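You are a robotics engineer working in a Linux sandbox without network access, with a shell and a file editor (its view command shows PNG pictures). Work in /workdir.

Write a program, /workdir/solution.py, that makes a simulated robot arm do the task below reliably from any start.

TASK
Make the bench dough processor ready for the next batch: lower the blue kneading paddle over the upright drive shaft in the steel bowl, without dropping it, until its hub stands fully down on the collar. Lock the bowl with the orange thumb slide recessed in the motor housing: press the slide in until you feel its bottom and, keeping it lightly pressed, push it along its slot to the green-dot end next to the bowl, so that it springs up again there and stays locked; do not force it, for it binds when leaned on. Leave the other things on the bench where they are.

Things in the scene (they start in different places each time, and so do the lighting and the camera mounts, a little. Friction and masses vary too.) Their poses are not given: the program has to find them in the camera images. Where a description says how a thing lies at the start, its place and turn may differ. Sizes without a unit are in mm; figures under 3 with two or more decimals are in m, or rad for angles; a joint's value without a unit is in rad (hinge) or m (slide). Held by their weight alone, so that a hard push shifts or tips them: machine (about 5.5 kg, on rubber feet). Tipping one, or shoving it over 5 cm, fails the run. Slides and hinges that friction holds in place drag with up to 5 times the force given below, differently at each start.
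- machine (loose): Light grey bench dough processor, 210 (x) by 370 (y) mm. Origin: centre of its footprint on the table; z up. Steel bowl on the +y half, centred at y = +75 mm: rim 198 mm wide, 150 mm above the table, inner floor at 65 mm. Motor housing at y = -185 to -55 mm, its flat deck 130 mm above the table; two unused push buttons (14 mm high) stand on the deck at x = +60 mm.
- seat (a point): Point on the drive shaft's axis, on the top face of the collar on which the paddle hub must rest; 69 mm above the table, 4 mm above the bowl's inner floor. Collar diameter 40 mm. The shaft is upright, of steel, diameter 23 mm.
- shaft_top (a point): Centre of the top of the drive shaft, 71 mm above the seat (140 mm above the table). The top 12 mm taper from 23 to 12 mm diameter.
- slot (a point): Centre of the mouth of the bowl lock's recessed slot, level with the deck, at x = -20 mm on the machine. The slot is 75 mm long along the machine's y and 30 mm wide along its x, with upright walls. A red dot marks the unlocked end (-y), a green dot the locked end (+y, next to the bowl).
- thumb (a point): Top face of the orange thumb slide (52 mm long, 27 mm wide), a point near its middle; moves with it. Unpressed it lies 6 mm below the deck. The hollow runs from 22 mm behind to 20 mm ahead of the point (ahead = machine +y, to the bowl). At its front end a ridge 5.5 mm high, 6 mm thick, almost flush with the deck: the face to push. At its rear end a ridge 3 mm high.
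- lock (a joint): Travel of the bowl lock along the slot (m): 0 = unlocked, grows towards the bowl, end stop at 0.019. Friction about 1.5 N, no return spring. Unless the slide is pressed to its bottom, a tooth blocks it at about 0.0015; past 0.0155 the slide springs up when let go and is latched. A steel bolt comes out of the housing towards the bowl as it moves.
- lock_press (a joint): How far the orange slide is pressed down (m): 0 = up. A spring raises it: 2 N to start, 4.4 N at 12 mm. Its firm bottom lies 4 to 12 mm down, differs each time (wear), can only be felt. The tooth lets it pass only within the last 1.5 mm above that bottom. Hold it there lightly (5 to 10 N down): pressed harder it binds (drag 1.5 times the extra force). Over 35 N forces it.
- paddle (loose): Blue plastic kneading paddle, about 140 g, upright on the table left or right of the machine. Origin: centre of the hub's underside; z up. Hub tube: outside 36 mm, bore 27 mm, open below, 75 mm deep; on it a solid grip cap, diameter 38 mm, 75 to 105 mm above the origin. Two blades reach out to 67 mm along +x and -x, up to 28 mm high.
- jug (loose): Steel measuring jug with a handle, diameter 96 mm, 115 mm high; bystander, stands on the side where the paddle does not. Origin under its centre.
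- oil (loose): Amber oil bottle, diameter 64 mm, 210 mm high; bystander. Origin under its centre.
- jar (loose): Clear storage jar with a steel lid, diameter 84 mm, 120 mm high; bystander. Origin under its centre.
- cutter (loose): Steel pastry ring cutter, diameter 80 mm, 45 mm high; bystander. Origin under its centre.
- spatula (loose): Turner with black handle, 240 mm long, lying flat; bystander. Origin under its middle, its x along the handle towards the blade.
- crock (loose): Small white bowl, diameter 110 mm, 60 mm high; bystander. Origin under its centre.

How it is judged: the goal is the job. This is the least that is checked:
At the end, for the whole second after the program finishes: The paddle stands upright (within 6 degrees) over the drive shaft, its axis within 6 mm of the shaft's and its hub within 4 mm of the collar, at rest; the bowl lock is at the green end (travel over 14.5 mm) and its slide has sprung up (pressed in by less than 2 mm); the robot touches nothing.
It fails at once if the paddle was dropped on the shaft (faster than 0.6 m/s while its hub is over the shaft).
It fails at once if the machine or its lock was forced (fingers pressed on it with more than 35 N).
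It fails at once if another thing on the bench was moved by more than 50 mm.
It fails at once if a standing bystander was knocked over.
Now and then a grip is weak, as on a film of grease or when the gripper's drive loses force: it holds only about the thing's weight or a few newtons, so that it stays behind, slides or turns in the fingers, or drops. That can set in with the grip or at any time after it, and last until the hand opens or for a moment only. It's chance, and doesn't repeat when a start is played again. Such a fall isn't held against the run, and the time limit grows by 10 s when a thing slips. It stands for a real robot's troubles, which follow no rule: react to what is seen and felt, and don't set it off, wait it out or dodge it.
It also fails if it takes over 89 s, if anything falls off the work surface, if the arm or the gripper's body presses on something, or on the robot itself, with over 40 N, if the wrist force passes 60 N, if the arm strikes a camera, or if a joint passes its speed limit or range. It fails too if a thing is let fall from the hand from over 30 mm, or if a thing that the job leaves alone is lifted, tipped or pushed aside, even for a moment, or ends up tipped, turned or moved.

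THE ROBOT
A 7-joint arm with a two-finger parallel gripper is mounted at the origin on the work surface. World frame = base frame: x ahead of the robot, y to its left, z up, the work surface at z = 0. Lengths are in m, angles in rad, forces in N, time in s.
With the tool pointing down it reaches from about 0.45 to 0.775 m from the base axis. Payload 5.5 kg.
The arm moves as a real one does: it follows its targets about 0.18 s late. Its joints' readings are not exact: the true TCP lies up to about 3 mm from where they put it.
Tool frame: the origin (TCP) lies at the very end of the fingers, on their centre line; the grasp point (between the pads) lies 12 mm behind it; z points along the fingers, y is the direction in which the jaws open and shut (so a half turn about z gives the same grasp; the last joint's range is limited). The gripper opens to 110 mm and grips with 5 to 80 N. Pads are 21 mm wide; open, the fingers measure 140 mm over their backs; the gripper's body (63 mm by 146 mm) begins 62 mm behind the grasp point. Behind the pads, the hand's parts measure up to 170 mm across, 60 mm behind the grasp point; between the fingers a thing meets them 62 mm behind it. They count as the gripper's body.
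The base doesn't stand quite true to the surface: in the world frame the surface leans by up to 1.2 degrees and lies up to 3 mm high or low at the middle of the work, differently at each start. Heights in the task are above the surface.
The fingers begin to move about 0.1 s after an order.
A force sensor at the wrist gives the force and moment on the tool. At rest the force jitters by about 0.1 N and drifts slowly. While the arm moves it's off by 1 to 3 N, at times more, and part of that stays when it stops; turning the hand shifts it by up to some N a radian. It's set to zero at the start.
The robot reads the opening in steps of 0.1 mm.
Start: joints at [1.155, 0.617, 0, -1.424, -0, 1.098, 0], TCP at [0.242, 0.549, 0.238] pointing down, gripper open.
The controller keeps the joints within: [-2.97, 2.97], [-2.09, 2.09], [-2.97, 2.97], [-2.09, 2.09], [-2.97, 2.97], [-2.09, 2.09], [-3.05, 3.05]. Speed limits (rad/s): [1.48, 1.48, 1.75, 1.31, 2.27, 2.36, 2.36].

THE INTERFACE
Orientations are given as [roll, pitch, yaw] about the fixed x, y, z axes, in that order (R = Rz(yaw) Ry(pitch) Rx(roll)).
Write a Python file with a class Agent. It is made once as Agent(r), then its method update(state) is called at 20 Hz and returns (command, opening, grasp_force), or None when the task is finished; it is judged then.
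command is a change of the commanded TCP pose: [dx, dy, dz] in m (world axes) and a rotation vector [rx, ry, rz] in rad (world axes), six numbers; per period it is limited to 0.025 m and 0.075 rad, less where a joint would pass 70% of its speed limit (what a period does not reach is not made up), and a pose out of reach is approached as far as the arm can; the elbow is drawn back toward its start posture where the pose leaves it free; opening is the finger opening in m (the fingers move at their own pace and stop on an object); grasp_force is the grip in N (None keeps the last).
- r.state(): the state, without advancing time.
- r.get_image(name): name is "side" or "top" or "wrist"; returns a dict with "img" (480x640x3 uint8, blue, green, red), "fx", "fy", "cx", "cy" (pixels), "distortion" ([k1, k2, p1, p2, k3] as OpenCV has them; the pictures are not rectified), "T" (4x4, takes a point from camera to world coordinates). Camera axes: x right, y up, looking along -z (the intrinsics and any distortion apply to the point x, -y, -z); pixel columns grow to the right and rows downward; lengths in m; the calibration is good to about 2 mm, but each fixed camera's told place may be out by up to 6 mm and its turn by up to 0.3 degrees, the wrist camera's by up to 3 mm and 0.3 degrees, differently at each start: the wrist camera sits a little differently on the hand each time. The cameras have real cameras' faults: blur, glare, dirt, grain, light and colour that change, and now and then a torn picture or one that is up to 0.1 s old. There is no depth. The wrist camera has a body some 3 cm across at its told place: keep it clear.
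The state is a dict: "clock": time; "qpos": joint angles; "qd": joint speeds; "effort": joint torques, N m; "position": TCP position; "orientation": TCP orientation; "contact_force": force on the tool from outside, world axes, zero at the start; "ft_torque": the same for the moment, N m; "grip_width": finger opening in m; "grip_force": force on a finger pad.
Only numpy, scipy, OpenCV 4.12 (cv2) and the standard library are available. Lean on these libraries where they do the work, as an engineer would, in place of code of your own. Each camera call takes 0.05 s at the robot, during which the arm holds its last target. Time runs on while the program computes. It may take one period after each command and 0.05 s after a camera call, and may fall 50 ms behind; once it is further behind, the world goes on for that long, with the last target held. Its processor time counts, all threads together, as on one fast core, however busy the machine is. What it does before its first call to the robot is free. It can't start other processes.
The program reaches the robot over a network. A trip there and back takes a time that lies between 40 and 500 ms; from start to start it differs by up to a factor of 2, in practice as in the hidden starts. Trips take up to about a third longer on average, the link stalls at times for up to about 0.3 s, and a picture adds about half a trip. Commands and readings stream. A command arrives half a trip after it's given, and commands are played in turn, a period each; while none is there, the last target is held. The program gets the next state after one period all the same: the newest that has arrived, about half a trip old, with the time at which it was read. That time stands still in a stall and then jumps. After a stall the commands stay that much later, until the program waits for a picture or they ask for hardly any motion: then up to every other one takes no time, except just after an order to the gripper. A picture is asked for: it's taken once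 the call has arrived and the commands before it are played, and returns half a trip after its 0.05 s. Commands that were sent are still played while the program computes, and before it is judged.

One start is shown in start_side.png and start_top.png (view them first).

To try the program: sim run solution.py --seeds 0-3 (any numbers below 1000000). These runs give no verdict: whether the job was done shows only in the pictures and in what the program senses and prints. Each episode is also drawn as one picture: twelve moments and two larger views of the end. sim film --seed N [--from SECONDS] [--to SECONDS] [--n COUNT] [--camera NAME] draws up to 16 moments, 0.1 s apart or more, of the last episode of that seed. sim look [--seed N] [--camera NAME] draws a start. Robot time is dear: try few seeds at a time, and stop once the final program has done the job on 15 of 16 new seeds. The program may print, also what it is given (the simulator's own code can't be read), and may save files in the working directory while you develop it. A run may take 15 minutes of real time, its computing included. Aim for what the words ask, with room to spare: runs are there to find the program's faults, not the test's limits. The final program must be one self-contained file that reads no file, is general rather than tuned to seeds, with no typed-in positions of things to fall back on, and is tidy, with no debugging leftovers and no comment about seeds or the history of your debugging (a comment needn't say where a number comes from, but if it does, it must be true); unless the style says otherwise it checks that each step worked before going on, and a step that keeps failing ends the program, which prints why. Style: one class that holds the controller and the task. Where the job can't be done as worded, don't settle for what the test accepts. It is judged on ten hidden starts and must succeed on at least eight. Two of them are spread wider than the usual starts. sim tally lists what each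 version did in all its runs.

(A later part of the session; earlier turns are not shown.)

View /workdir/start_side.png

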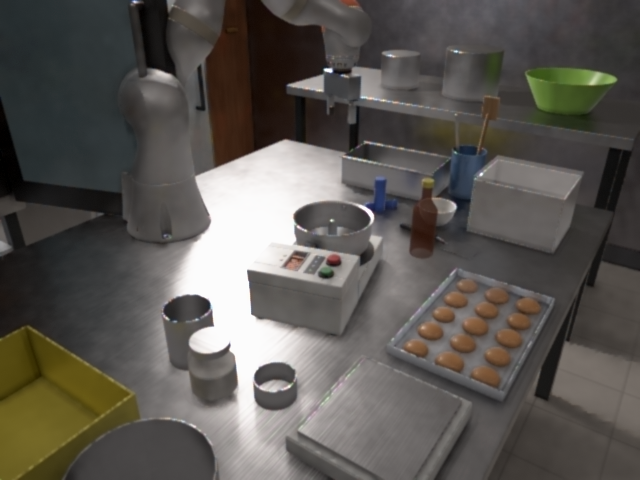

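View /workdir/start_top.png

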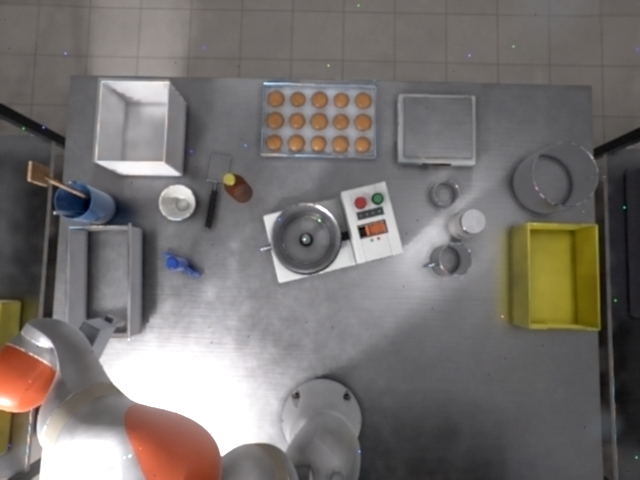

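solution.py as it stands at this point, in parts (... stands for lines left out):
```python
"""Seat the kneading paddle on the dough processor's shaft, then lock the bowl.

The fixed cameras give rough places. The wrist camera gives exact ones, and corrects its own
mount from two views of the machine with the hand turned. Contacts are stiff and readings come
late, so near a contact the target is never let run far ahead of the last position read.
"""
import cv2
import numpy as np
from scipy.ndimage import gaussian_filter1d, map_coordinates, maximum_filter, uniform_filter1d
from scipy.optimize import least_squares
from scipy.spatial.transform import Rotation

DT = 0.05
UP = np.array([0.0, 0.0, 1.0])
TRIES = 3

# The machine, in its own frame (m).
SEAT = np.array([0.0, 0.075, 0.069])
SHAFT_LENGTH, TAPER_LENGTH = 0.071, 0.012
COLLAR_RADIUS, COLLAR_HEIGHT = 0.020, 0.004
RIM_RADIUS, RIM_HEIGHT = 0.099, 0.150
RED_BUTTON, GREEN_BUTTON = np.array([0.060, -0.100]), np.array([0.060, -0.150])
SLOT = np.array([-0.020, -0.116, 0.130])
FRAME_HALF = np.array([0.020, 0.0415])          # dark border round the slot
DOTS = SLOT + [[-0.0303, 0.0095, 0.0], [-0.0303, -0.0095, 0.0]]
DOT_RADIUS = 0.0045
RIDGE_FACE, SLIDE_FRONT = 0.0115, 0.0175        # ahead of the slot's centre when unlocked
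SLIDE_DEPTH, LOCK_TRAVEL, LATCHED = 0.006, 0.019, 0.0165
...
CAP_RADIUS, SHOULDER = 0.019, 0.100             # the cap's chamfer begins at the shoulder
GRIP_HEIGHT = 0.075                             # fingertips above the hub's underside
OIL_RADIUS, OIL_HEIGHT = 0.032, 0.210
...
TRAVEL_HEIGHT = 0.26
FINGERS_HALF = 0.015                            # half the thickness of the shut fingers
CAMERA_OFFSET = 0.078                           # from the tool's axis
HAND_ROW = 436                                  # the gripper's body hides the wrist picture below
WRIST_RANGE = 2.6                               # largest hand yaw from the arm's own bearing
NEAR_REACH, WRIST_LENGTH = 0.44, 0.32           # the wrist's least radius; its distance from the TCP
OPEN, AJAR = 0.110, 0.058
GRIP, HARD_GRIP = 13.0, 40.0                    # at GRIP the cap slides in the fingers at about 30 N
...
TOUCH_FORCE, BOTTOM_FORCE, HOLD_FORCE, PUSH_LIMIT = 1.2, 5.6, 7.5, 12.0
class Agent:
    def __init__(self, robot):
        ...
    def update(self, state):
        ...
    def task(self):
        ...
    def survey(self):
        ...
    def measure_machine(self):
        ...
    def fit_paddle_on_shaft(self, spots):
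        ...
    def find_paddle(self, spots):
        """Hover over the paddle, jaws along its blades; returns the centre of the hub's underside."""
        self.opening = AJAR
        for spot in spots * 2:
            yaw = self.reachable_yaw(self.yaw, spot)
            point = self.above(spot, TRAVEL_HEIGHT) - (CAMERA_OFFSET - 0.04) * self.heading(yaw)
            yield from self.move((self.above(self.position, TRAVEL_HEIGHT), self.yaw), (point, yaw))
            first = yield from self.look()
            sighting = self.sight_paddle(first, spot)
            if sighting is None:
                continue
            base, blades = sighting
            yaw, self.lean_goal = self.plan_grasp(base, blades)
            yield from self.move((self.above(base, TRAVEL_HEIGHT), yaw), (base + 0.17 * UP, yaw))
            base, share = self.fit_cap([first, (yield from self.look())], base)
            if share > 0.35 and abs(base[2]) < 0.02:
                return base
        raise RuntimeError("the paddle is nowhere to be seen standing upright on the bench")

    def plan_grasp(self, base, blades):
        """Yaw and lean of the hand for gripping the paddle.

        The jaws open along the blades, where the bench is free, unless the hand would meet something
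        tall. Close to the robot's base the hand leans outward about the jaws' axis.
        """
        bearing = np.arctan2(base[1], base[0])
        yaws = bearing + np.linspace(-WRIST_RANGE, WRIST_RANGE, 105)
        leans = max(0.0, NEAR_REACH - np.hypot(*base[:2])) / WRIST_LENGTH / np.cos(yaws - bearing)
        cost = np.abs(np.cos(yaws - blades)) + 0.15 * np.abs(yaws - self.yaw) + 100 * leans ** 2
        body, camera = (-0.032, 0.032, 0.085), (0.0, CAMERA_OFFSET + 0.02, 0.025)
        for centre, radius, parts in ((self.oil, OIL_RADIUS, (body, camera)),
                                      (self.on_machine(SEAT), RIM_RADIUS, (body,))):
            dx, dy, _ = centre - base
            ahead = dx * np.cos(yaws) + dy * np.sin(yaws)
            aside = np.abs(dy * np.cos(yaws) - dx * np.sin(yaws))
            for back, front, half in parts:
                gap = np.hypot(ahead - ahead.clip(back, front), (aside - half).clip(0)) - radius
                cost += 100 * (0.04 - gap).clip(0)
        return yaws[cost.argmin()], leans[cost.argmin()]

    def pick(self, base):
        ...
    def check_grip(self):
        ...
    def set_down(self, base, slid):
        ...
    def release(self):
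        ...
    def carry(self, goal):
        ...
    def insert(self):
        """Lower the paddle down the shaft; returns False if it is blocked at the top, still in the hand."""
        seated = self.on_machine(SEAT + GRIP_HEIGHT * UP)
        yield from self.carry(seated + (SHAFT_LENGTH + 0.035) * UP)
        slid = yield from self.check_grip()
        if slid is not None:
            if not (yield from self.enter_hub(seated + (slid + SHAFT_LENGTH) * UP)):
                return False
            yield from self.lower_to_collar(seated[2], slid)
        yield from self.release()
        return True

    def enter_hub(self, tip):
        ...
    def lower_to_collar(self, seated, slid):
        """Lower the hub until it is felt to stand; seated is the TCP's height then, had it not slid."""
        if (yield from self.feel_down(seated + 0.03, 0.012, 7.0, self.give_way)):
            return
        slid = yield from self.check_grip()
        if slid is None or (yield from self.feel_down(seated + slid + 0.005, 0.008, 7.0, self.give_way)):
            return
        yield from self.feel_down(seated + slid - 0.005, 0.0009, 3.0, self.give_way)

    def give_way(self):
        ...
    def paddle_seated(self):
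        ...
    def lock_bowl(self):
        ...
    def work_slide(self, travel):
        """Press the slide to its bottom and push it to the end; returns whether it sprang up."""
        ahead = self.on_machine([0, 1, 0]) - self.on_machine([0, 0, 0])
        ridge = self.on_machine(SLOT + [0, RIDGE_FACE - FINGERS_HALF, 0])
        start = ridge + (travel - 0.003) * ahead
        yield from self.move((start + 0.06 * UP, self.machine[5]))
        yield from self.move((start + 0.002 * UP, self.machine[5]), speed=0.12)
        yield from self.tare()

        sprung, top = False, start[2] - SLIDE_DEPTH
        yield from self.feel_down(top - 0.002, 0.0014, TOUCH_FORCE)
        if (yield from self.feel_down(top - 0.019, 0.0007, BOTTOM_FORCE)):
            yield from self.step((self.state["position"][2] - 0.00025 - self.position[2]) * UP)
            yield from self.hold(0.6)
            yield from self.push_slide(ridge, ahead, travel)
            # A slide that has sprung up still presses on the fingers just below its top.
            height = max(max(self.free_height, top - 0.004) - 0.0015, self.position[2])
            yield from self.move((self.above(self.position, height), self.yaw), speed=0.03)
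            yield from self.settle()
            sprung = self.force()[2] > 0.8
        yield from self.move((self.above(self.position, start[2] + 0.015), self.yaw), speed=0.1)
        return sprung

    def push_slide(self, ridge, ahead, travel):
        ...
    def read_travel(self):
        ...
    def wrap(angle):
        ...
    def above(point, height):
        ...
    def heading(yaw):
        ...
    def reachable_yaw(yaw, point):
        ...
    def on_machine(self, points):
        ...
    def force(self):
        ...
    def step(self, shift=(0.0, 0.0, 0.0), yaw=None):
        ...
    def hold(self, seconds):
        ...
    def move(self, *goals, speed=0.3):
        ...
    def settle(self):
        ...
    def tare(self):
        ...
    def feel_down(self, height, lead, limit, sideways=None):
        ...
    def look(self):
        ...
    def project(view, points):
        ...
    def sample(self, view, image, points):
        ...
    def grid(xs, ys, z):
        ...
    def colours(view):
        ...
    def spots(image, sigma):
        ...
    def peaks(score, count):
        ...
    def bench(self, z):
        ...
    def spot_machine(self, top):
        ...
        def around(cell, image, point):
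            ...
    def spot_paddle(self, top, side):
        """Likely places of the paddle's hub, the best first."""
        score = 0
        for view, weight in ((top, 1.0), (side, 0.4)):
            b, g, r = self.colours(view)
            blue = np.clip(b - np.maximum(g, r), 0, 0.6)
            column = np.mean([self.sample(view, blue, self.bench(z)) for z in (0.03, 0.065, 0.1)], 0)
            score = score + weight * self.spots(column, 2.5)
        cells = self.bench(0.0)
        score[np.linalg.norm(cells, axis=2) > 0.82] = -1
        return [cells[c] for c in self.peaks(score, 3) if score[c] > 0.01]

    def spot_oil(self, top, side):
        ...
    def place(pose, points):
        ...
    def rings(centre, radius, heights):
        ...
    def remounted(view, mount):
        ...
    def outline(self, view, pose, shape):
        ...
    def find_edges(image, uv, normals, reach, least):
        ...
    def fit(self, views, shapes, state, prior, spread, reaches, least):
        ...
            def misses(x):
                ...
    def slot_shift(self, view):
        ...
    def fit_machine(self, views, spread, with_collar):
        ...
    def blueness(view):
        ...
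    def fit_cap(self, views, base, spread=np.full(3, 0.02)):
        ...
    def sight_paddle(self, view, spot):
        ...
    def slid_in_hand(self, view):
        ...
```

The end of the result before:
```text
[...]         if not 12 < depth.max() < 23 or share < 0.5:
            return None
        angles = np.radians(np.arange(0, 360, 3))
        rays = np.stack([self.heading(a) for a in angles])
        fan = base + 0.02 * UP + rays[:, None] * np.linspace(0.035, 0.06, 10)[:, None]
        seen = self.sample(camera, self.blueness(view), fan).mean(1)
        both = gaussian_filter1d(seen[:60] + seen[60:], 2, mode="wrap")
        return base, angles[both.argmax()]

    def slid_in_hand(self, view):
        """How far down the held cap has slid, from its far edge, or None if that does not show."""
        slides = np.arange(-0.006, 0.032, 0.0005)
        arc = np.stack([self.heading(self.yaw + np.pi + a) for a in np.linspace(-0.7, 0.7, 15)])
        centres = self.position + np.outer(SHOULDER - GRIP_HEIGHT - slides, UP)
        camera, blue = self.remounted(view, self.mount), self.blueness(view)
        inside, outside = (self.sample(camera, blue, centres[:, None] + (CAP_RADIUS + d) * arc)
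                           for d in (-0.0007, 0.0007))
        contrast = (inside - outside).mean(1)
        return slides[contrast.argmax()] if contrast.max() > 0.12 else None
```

```bash
cd /workdir; python3 - <<'E'
s=open('solution.py').read()
def rep(a,b):
    global s
    assert s.count(a)==1,(a,s.count(a)); s=s.replace(a,b)
rep("RIM_RADIUS, RIM_HEIGHT = 0.099, 0.150","RIM_RADIUS = 0.099")
rep('''        if (yield from self.feel_down(seated + 0.03, 0.012, 7.0, self.give_way)):
''','''        clear = seated + 0.038                  # empty fingers would still be above a seated paddle
        if (yield from self.feel_down(clear, 0.012, 7.0, self.give_way)):
''')
rep('''        for spot in spots * 2:
            yaw = self.reachable_yaw(self.yaw, spot)
''','''        for spot, turn in product(spots, (0.0, 0.7, -1.4)):
            yaw = self.reachable_yaw(self.yaw + turn, spot)
''')
rep("import cv2\n","from itertools import product\n\nimport cv2\n")
rep("if score[c] > 0.01]","if score[c] > max(0.01, 0.5 * score.max())]")
rep("        body, camera = (-0.032, 0.032, 0.085), (0.0, CAMERA_OFFSET + 0.02, 0.025)\n","        body, camera = (-0.032, 0.032, 0.085), (0.0, CAMERA_OFFSET + 0.02, 0.025)   # back, front, half width\n")
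rep('''        """Lower the paddle down the shaft; returns False''','''        """Lower the paddle down the shaft; returns False''')
rep("max(max(self.free_height, top - 0.004) - 0.0015, self.position[2])","max(self.free_height - 0.0015, top - 0.0055, self.position[2])")
open('solution.py','w').write(s)
E
cat > t11.py <<'E'
import pickle,numpy as np
from solution import *
D,L=pickle.load(open('data/r18235_4304.pkl','rb')); a=Agent.__new__(Agent); a.mount=np.zeros(6)
print('lying paddle ->',a.sight_paddle(D[-3],np.array([.43,.22,0])))
E
python3 t11.py; sim run solution.py --seeds 1000-1007
```

```text
lying paddle -> None
seed 1000: ran (73.55 s, 0.41 s of it while the program computed)
  peaks (forces smoothed over 0.04 s; joint_speed as a share of its limit): {'wrist_N': 18.5, 'joint_speed': 0.48}
  printed:
    The paddle did not come along; gripping it again.
    The paddle stands on the collar.
    The lock stands at 18.5 mm and its slide has sprung up.
    Done.
seed 1001: ran (63.89 s, 0.45 s of it while the program computed)
  peaks (forces smoothed over 0.04 s; joint_speed as a share of its limit): {'wrist_N': 17.34, 'joint_speed': 0.46}
  printed:
    The paddle stands on the collar.
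    The lock stands at 18.7 mm and its slide has sprung up.
    Done.
seed 1002: ran (63.73 s, 0.38 s of it while the program computed)
  peaks (forces smoothed over 0.04 s; joint_speed as a share of its limit): {'wrist_N': 15.97, 'joint_speed': 0.44}
  printed:
    The paddle stands on the collar.
    The lock stands at 18.7 mm and its slide has sprung up.
    Done.
seed 1003: ran (62.52 s, 0.41 s of it while the program computed)
  peaks (forces smoothed over 0.04 s; joint_speed as a share of its limit): {'wrist_N': 17.9, 'joint_speed': 0.39}
  printed:
    The paddle stands on the collar.
    The lock stands at 18.3 mm and its slide has sprung up.
    Done.
seed 1004: ran (66.39 s, 0.34 s of it while the program computed)
  peaks (forces smoothed over 0.04 s; joint_speed as a share of its limit): {'wrist_N': 19.11, 'joint_speed': 0.52}
  printed:
    The paddle stands on the collar.
    The lock stands at 19.2 mm and its slide has sprung up.
    Done.
seed 1005: ran (59.31 s, 0.34 s of it while the program computed)
  peaks (forces smoothed over 0.04 s; joint_speed as a share of its limit): {'wrist_N': 15.89, 'joint_speed': 0.39}
  printed:
    The paddle stands on the collar.
    The lock stands at 18.3 mm and its slide has sprung up.
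    Done.
seed 1006: ran (68.15 s, 0.33 s of it while the program computed)
  peaks (forces smoothed over 0.04 s; joint_speed as a share of its limit): {'wrist_N': 17.2, 'joint_speed': 0.49}
  printed:
    The paddle stands on the collar.
    The lock stands at 18.7 mm and its slide has sprung up.
    Done.
seed 1007: ran (71.5 s, 0.35 s of it while the program computed)
  peaks (forces smoothed over 0.04 s; joint_speed as a share of its limit): {'wrist_N': 19.35, 'joint_speed': 0.43}
  printed:
    The paddle stands on the collar.
    The lock stands at 18.3 mm and its slide has sprung up.
    Done.
seed 1000 drawn, picture: /workdir/pics/film_33_1000.png
seed 1001 drawn, picture: /workdir/pics/film_33_1001.png
seed 1002 drawn, picture: /workdir/pics/film_33_1002.png
seed 1003 drawn, picture: /workdir/pics/film_33_1003.png
seed 1004 drawn, picture: /workdir/pics/film_33_1004.png
seed 1005 drawn, picture: /workdir/pics/film_33_1005.png
seed 1006 drawn, picture: /workdir/pics/film_33_1006.png
seed 1007 drawn, picture: /workdir/pics/film_33_1007.png
8 run
```

```bash
cd /workdir; sim run solution.py --seeds 1008-1015; sim tally | tail -4; python3 - <<'E'
import cv2,numpy as np,glob
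I=[cv2.imread(glob.glob(f'pics/film_*_{s}.png')[0])[675:] for s in range(1000,1016)]
I=[np.hstack([i[:330,:480],cv2.resize(i[100:320,730:1110],(520,330))]) for i in I]
for n,k0 in (('m.png',0),('m2.png',8)): cv2.imwrite(n,np.vstack([np.hstack(I[k:k+2]) for k in range(k0,k0+8,2)]))
E
```

View /workdir/m.png

View /workdir/m2.png

```text
seed 1008: ran (67.93 s, 0.34 s of it while the program computed)
  peaks (forces smoothed over 0.04 s; joint_speed as a share of its limit): {'wrist_N': 16.58, 'joint_speed': 0.5}
  printed:
    The paddle stands on the collar.
    The lock stands at 18.3 mm and its slide has sprung up.
    Done.
seed 1009: ran (62.73 s, 0.39 s of it while the program computed)
  peaks (forces smoothed over 0.04 s; joint_speed as a share of its limit): {'wrist_N': 16.68, 'joint_speed': 0.42}
  printed:
    The paddle stands on the collar.
    The lock stands at 18.3 mm and its slide has sprung up.
    Done.
seed 1010: ran (66.23 s, 0.34 s of it while the program computed)
  peaks (forces smoothed over 0.04 s; joint_speed as a share of its limit): {'wrist_N': 19.14, 'joint_speed': 0.52}
  printed:
    The paddle stands on the collar.
    The lock stands at 18.5 mm and its slide has sprung up.
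    Done.
seed 1011: ran (59.38 s, 0.39 s of it while the program computed)
  peaks (forces smoothed over 0.04 s; joint_speed as a share of its limit): {'wrist_N': 17.52, 'joint_speed': 0.47}
  printed:
    The paddle stands on the collar.
    The lock stands at 19.0 mm and its slide has sprung up.
    Done.
seed 1012: ran (69.64 s, 0.38 s of it while the program computed)
  peaks (forces smoothed over 0.04 s; joint_speed as a share of its limit): {'wrist_N': 21.26, 'joint_speed': 0.48}
  printed:
    The paddle stands on the collar.
    The lock stands at 18.7 mm and its slide has sprung up.
    Done.
seed 1013: ran (64.94 s, 0.38 s of it while the program computed)
  peaks (forces smoothed over 0.04 s; joint_speed as a share of its limit): {'wrist_N': 16.05, 'joint_speed': 0.44}
  printed:
    The paddle stands on the collar.
    The lock stands at 18.7 mm and its slide has sprung up.
    Done.
seed 1014: ran (66.53 s, 0.4 s of it while the program computed)
  peaks (forces smoothed over 0.04 s; joint_speed as a share of its limit): {'wrist_N': 16.19, 'joint_speed': 0.44}
  printed:
    The paddle stands on the collar.
    The lock stands at 18.5 mm and its slide has sprung up.
    Done.
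seed 1015: ran (67.74 s, 0.4 s of it while the program computed)
  peaks (forces smoothed over 0.04 s; joint_speed as a share of its limit): {'wrist_N': 21.8, 'joint_speed': 0.45}
  printed:
    The paddle stands on the collar.
    The lock stands at 18.5 mm and its slide has sprung up.
    Done.
seed 1008 drawn, picture: /workdir/pics/film_41_1008.png
seed 1009 drawn, picture: /workdir/pics/film_41_1009.png
seed 1010 drawn, picture: /workdir/pics/film_41_1010.png
seed 1011 drawn, picture: /workdir/pics/film_41_1011.png
seed 1012 drawn, picture: /workdir/pics/film_41_1012.png
seed 1013 drawn, picture: /workdir/pics/film_41_1013.png
seed 1014 drawn, picture: /workdir/pics/film_41_1014.png
seed 1015 drawn, picture: /workdir/pics/film_41_1015.png
8 run
version 8, fault_fa.py: 1 runs, on seeds 148; peak wrist force 15 N, highest fall 26 mm, largest shift of a thing to be left alone 0 mm
version 9, fault_fb.py: 1 runs, on seeds 147; peak wrist force 26 N, highest fall 1 mm, largest shift of a thing to be left alone 0 mm
version 10, fault_fc.py: 1 runs, on seeds 116; peak wrist force 18 N, highest fall 0 mm, largest shift of a thing to be left alone 0 mm
version 11, solution.py as it stands: 16 runs, on seeds 1000-1015; peak wrist force 22 N, highest fall 0 mm, largest shift of a thing to be left alone 0 mm
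```

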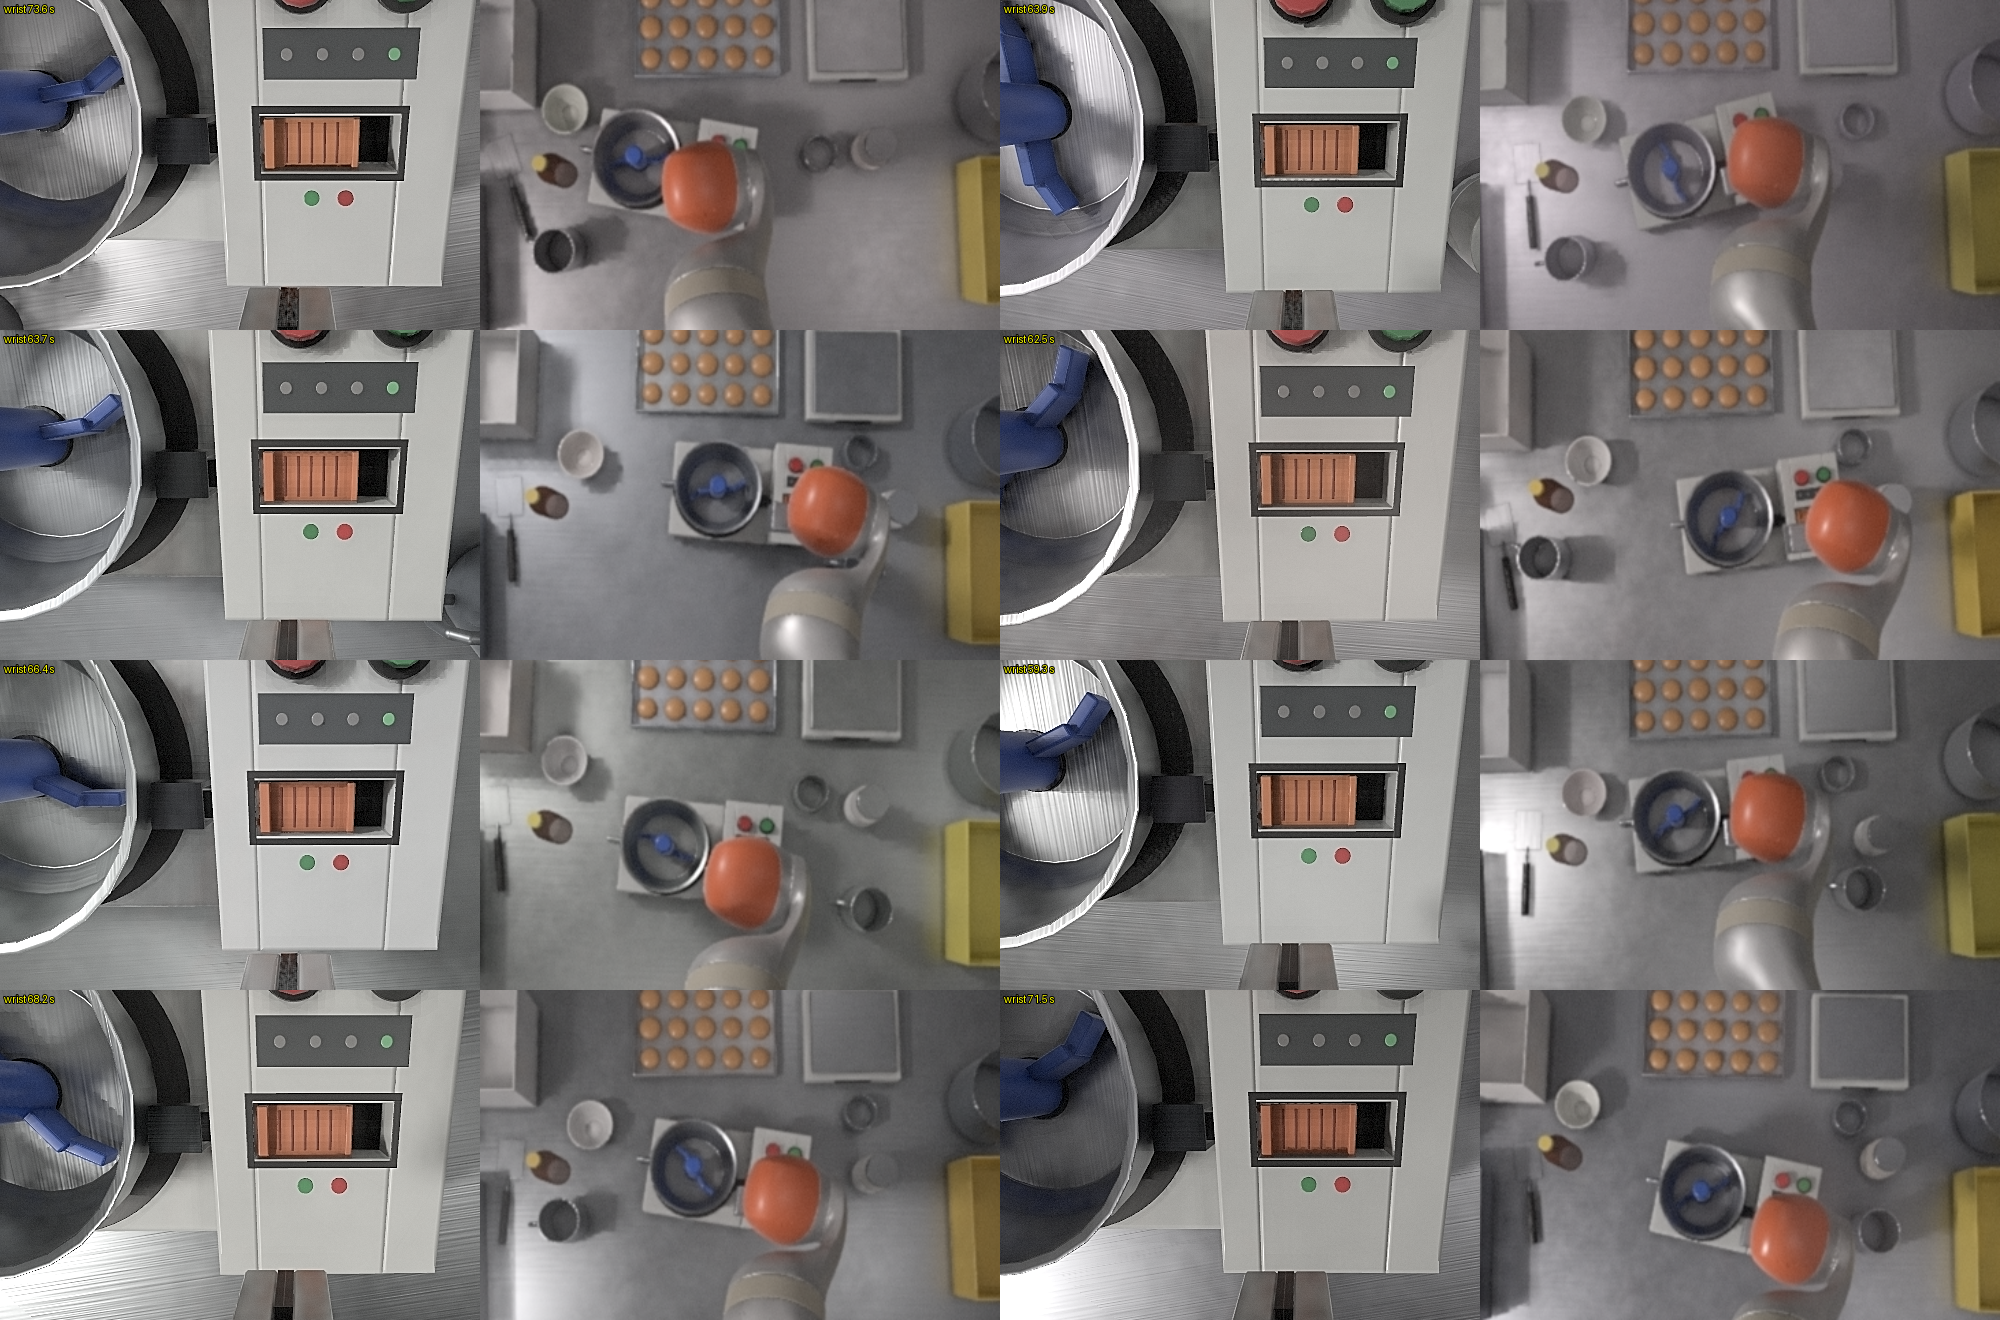

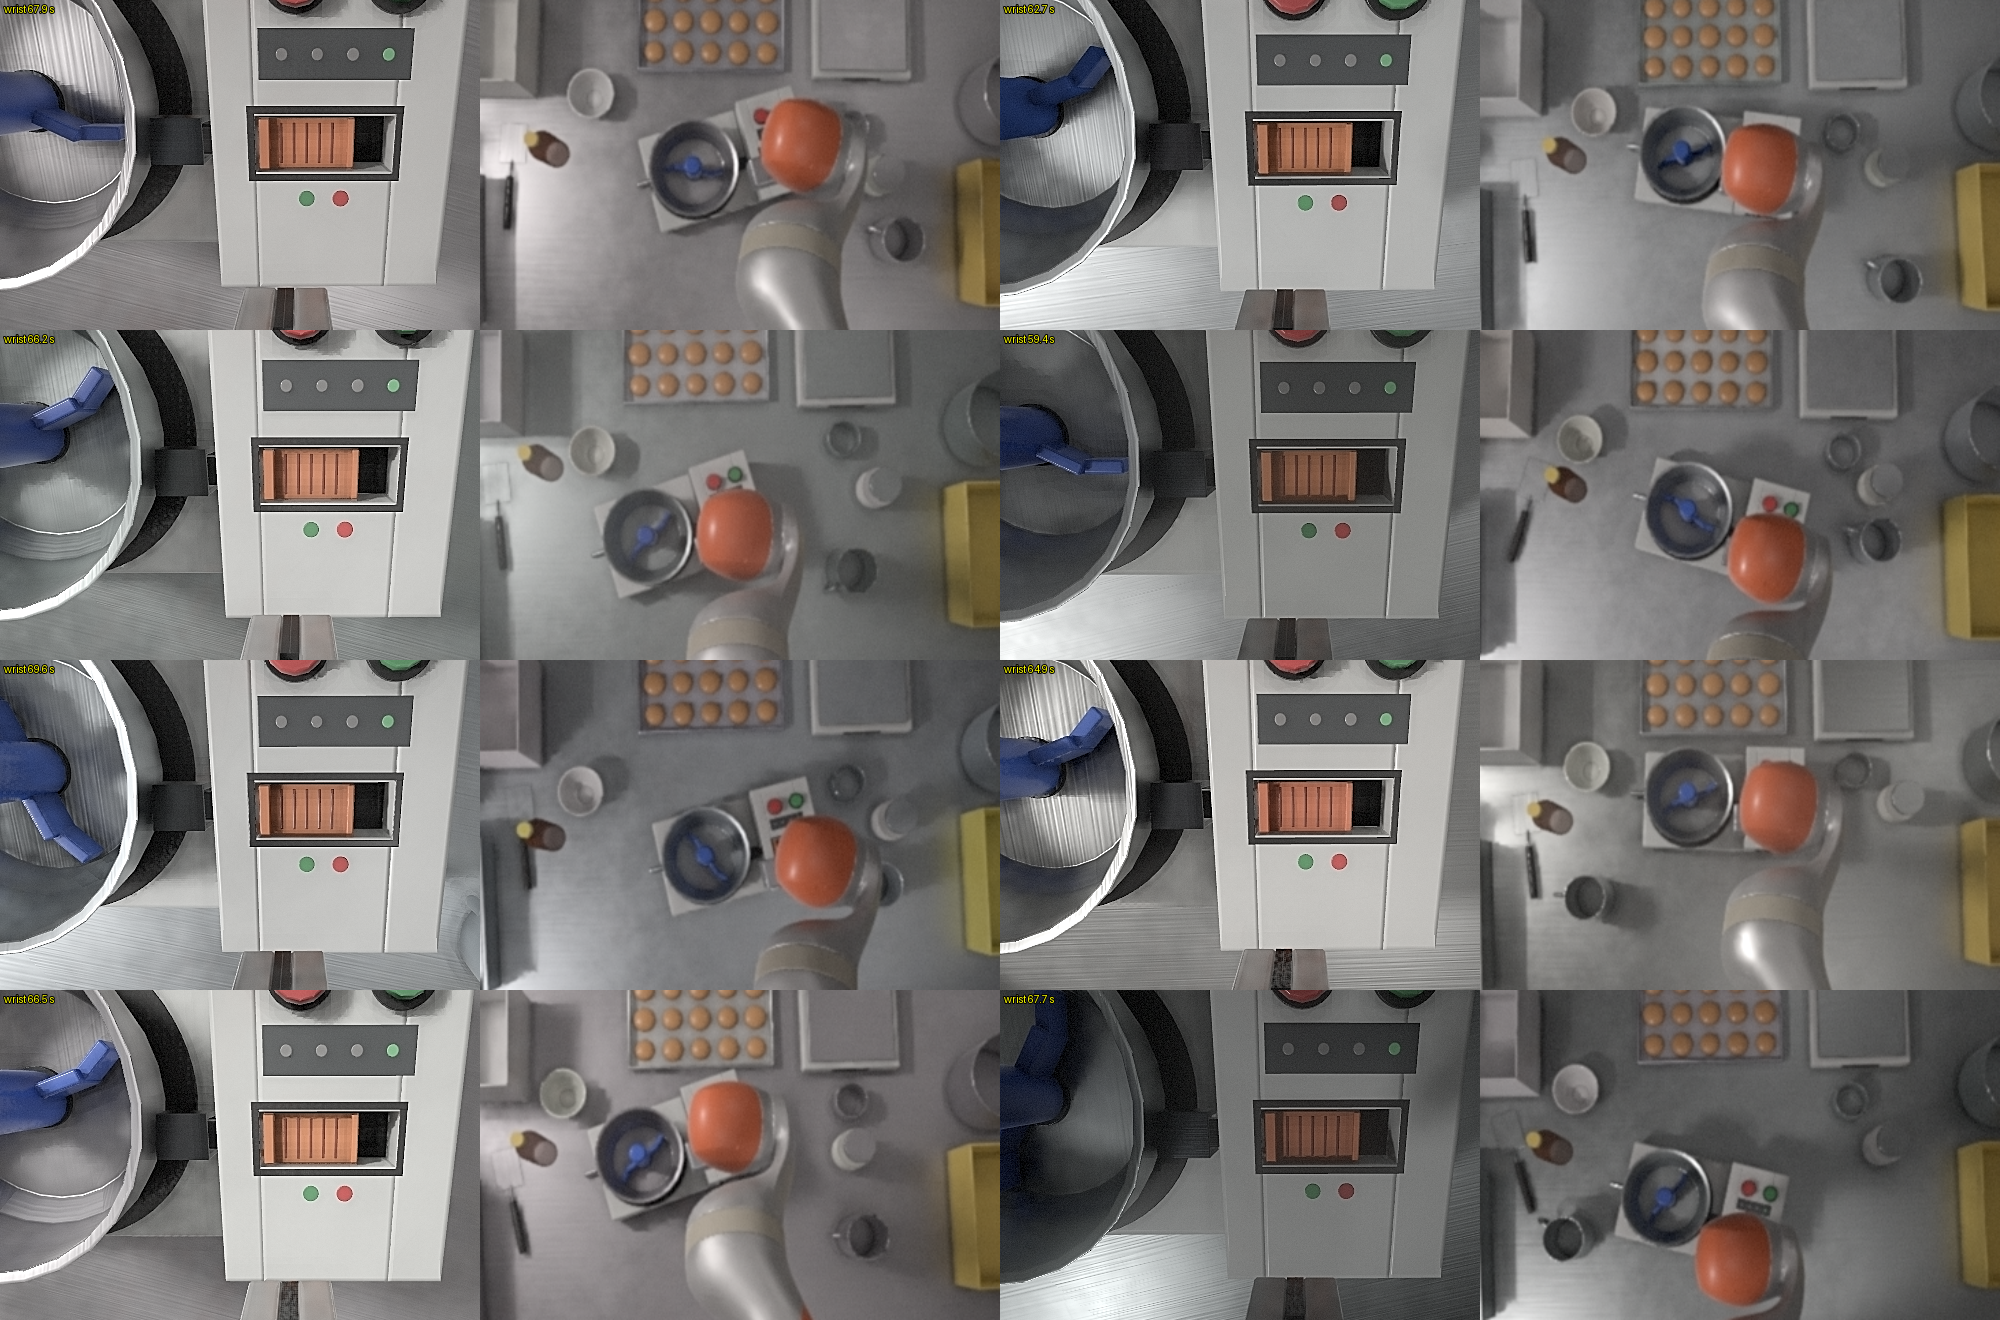

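```bash
cd /workdir; grep -n -i -E "dbg|note\(|seed|pickle|open\(" solution.py; grep -c "^class" solution.py; wc -l solution.py; sim tally
```

```text
1
663 solution.py
version 1, probe.py: 1 runs, on seeds 1; peak wrist force 0 N, highest fall 0 mm, largest shift of a thing to be left alone 0 mm
version 2, survey.py: 2 runs, on seeds 1-2; peak wrist force 2 N, highest fall 0 mm, largest shift of a thing to be left alone 0 mm
version 3, dev.py: 1 runs, on seeds 3; peak wrist force 48 N, highest fall 0 mm, largest shift of a thing to be left alone 0 mm
version 4, dev.py: 2 runs, on seeds 20-21; peak wrist force 19 N, highest fall 0 mm, largest shift of a thing to be left alone 0 mm
version 5, dev.py: 8 runs, on seeds 10-17; peak wrist force 20 N, highest fall 0 mm, largest shift of a thing to be left alone 0 mm
version 6, drop.py: 4 runs, on seeds 12-15; peak wrist force 7 N, highest fall 140 mm, largest shift of a thing to be left alone 0 mm
version 7, dev.py: 4 runs, on seeds 106,110,117,135; peak wrist force 21 N, highest fall 0 mm, largest shift of a thing to be left alone 0 mm
version 8, fault_fa.py: 1 runs, on seeds 148; peak wrist force 15 N, highest fall 26 mm, largest shift of a thing to be left alone 0 mm
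version 9, fault_fb.py: 1 runs, on seeds 147; peak wrist force 26 N, highest fall 1 mm, largest shift of a thing to be left alone 0 mm
version 10, fault_fc.py: 1 runs, on seeds 116; peak wrist force 18 N, highest fall 0 mm, largest shift of a thing to be left alone 0 mm
version 11, solution.py as it stands: 16 runs, on seeds 1000-1015; peak wrist force 22 N, highest fall 0 mm, largest shift of a thing to be left alone 0 mm
```

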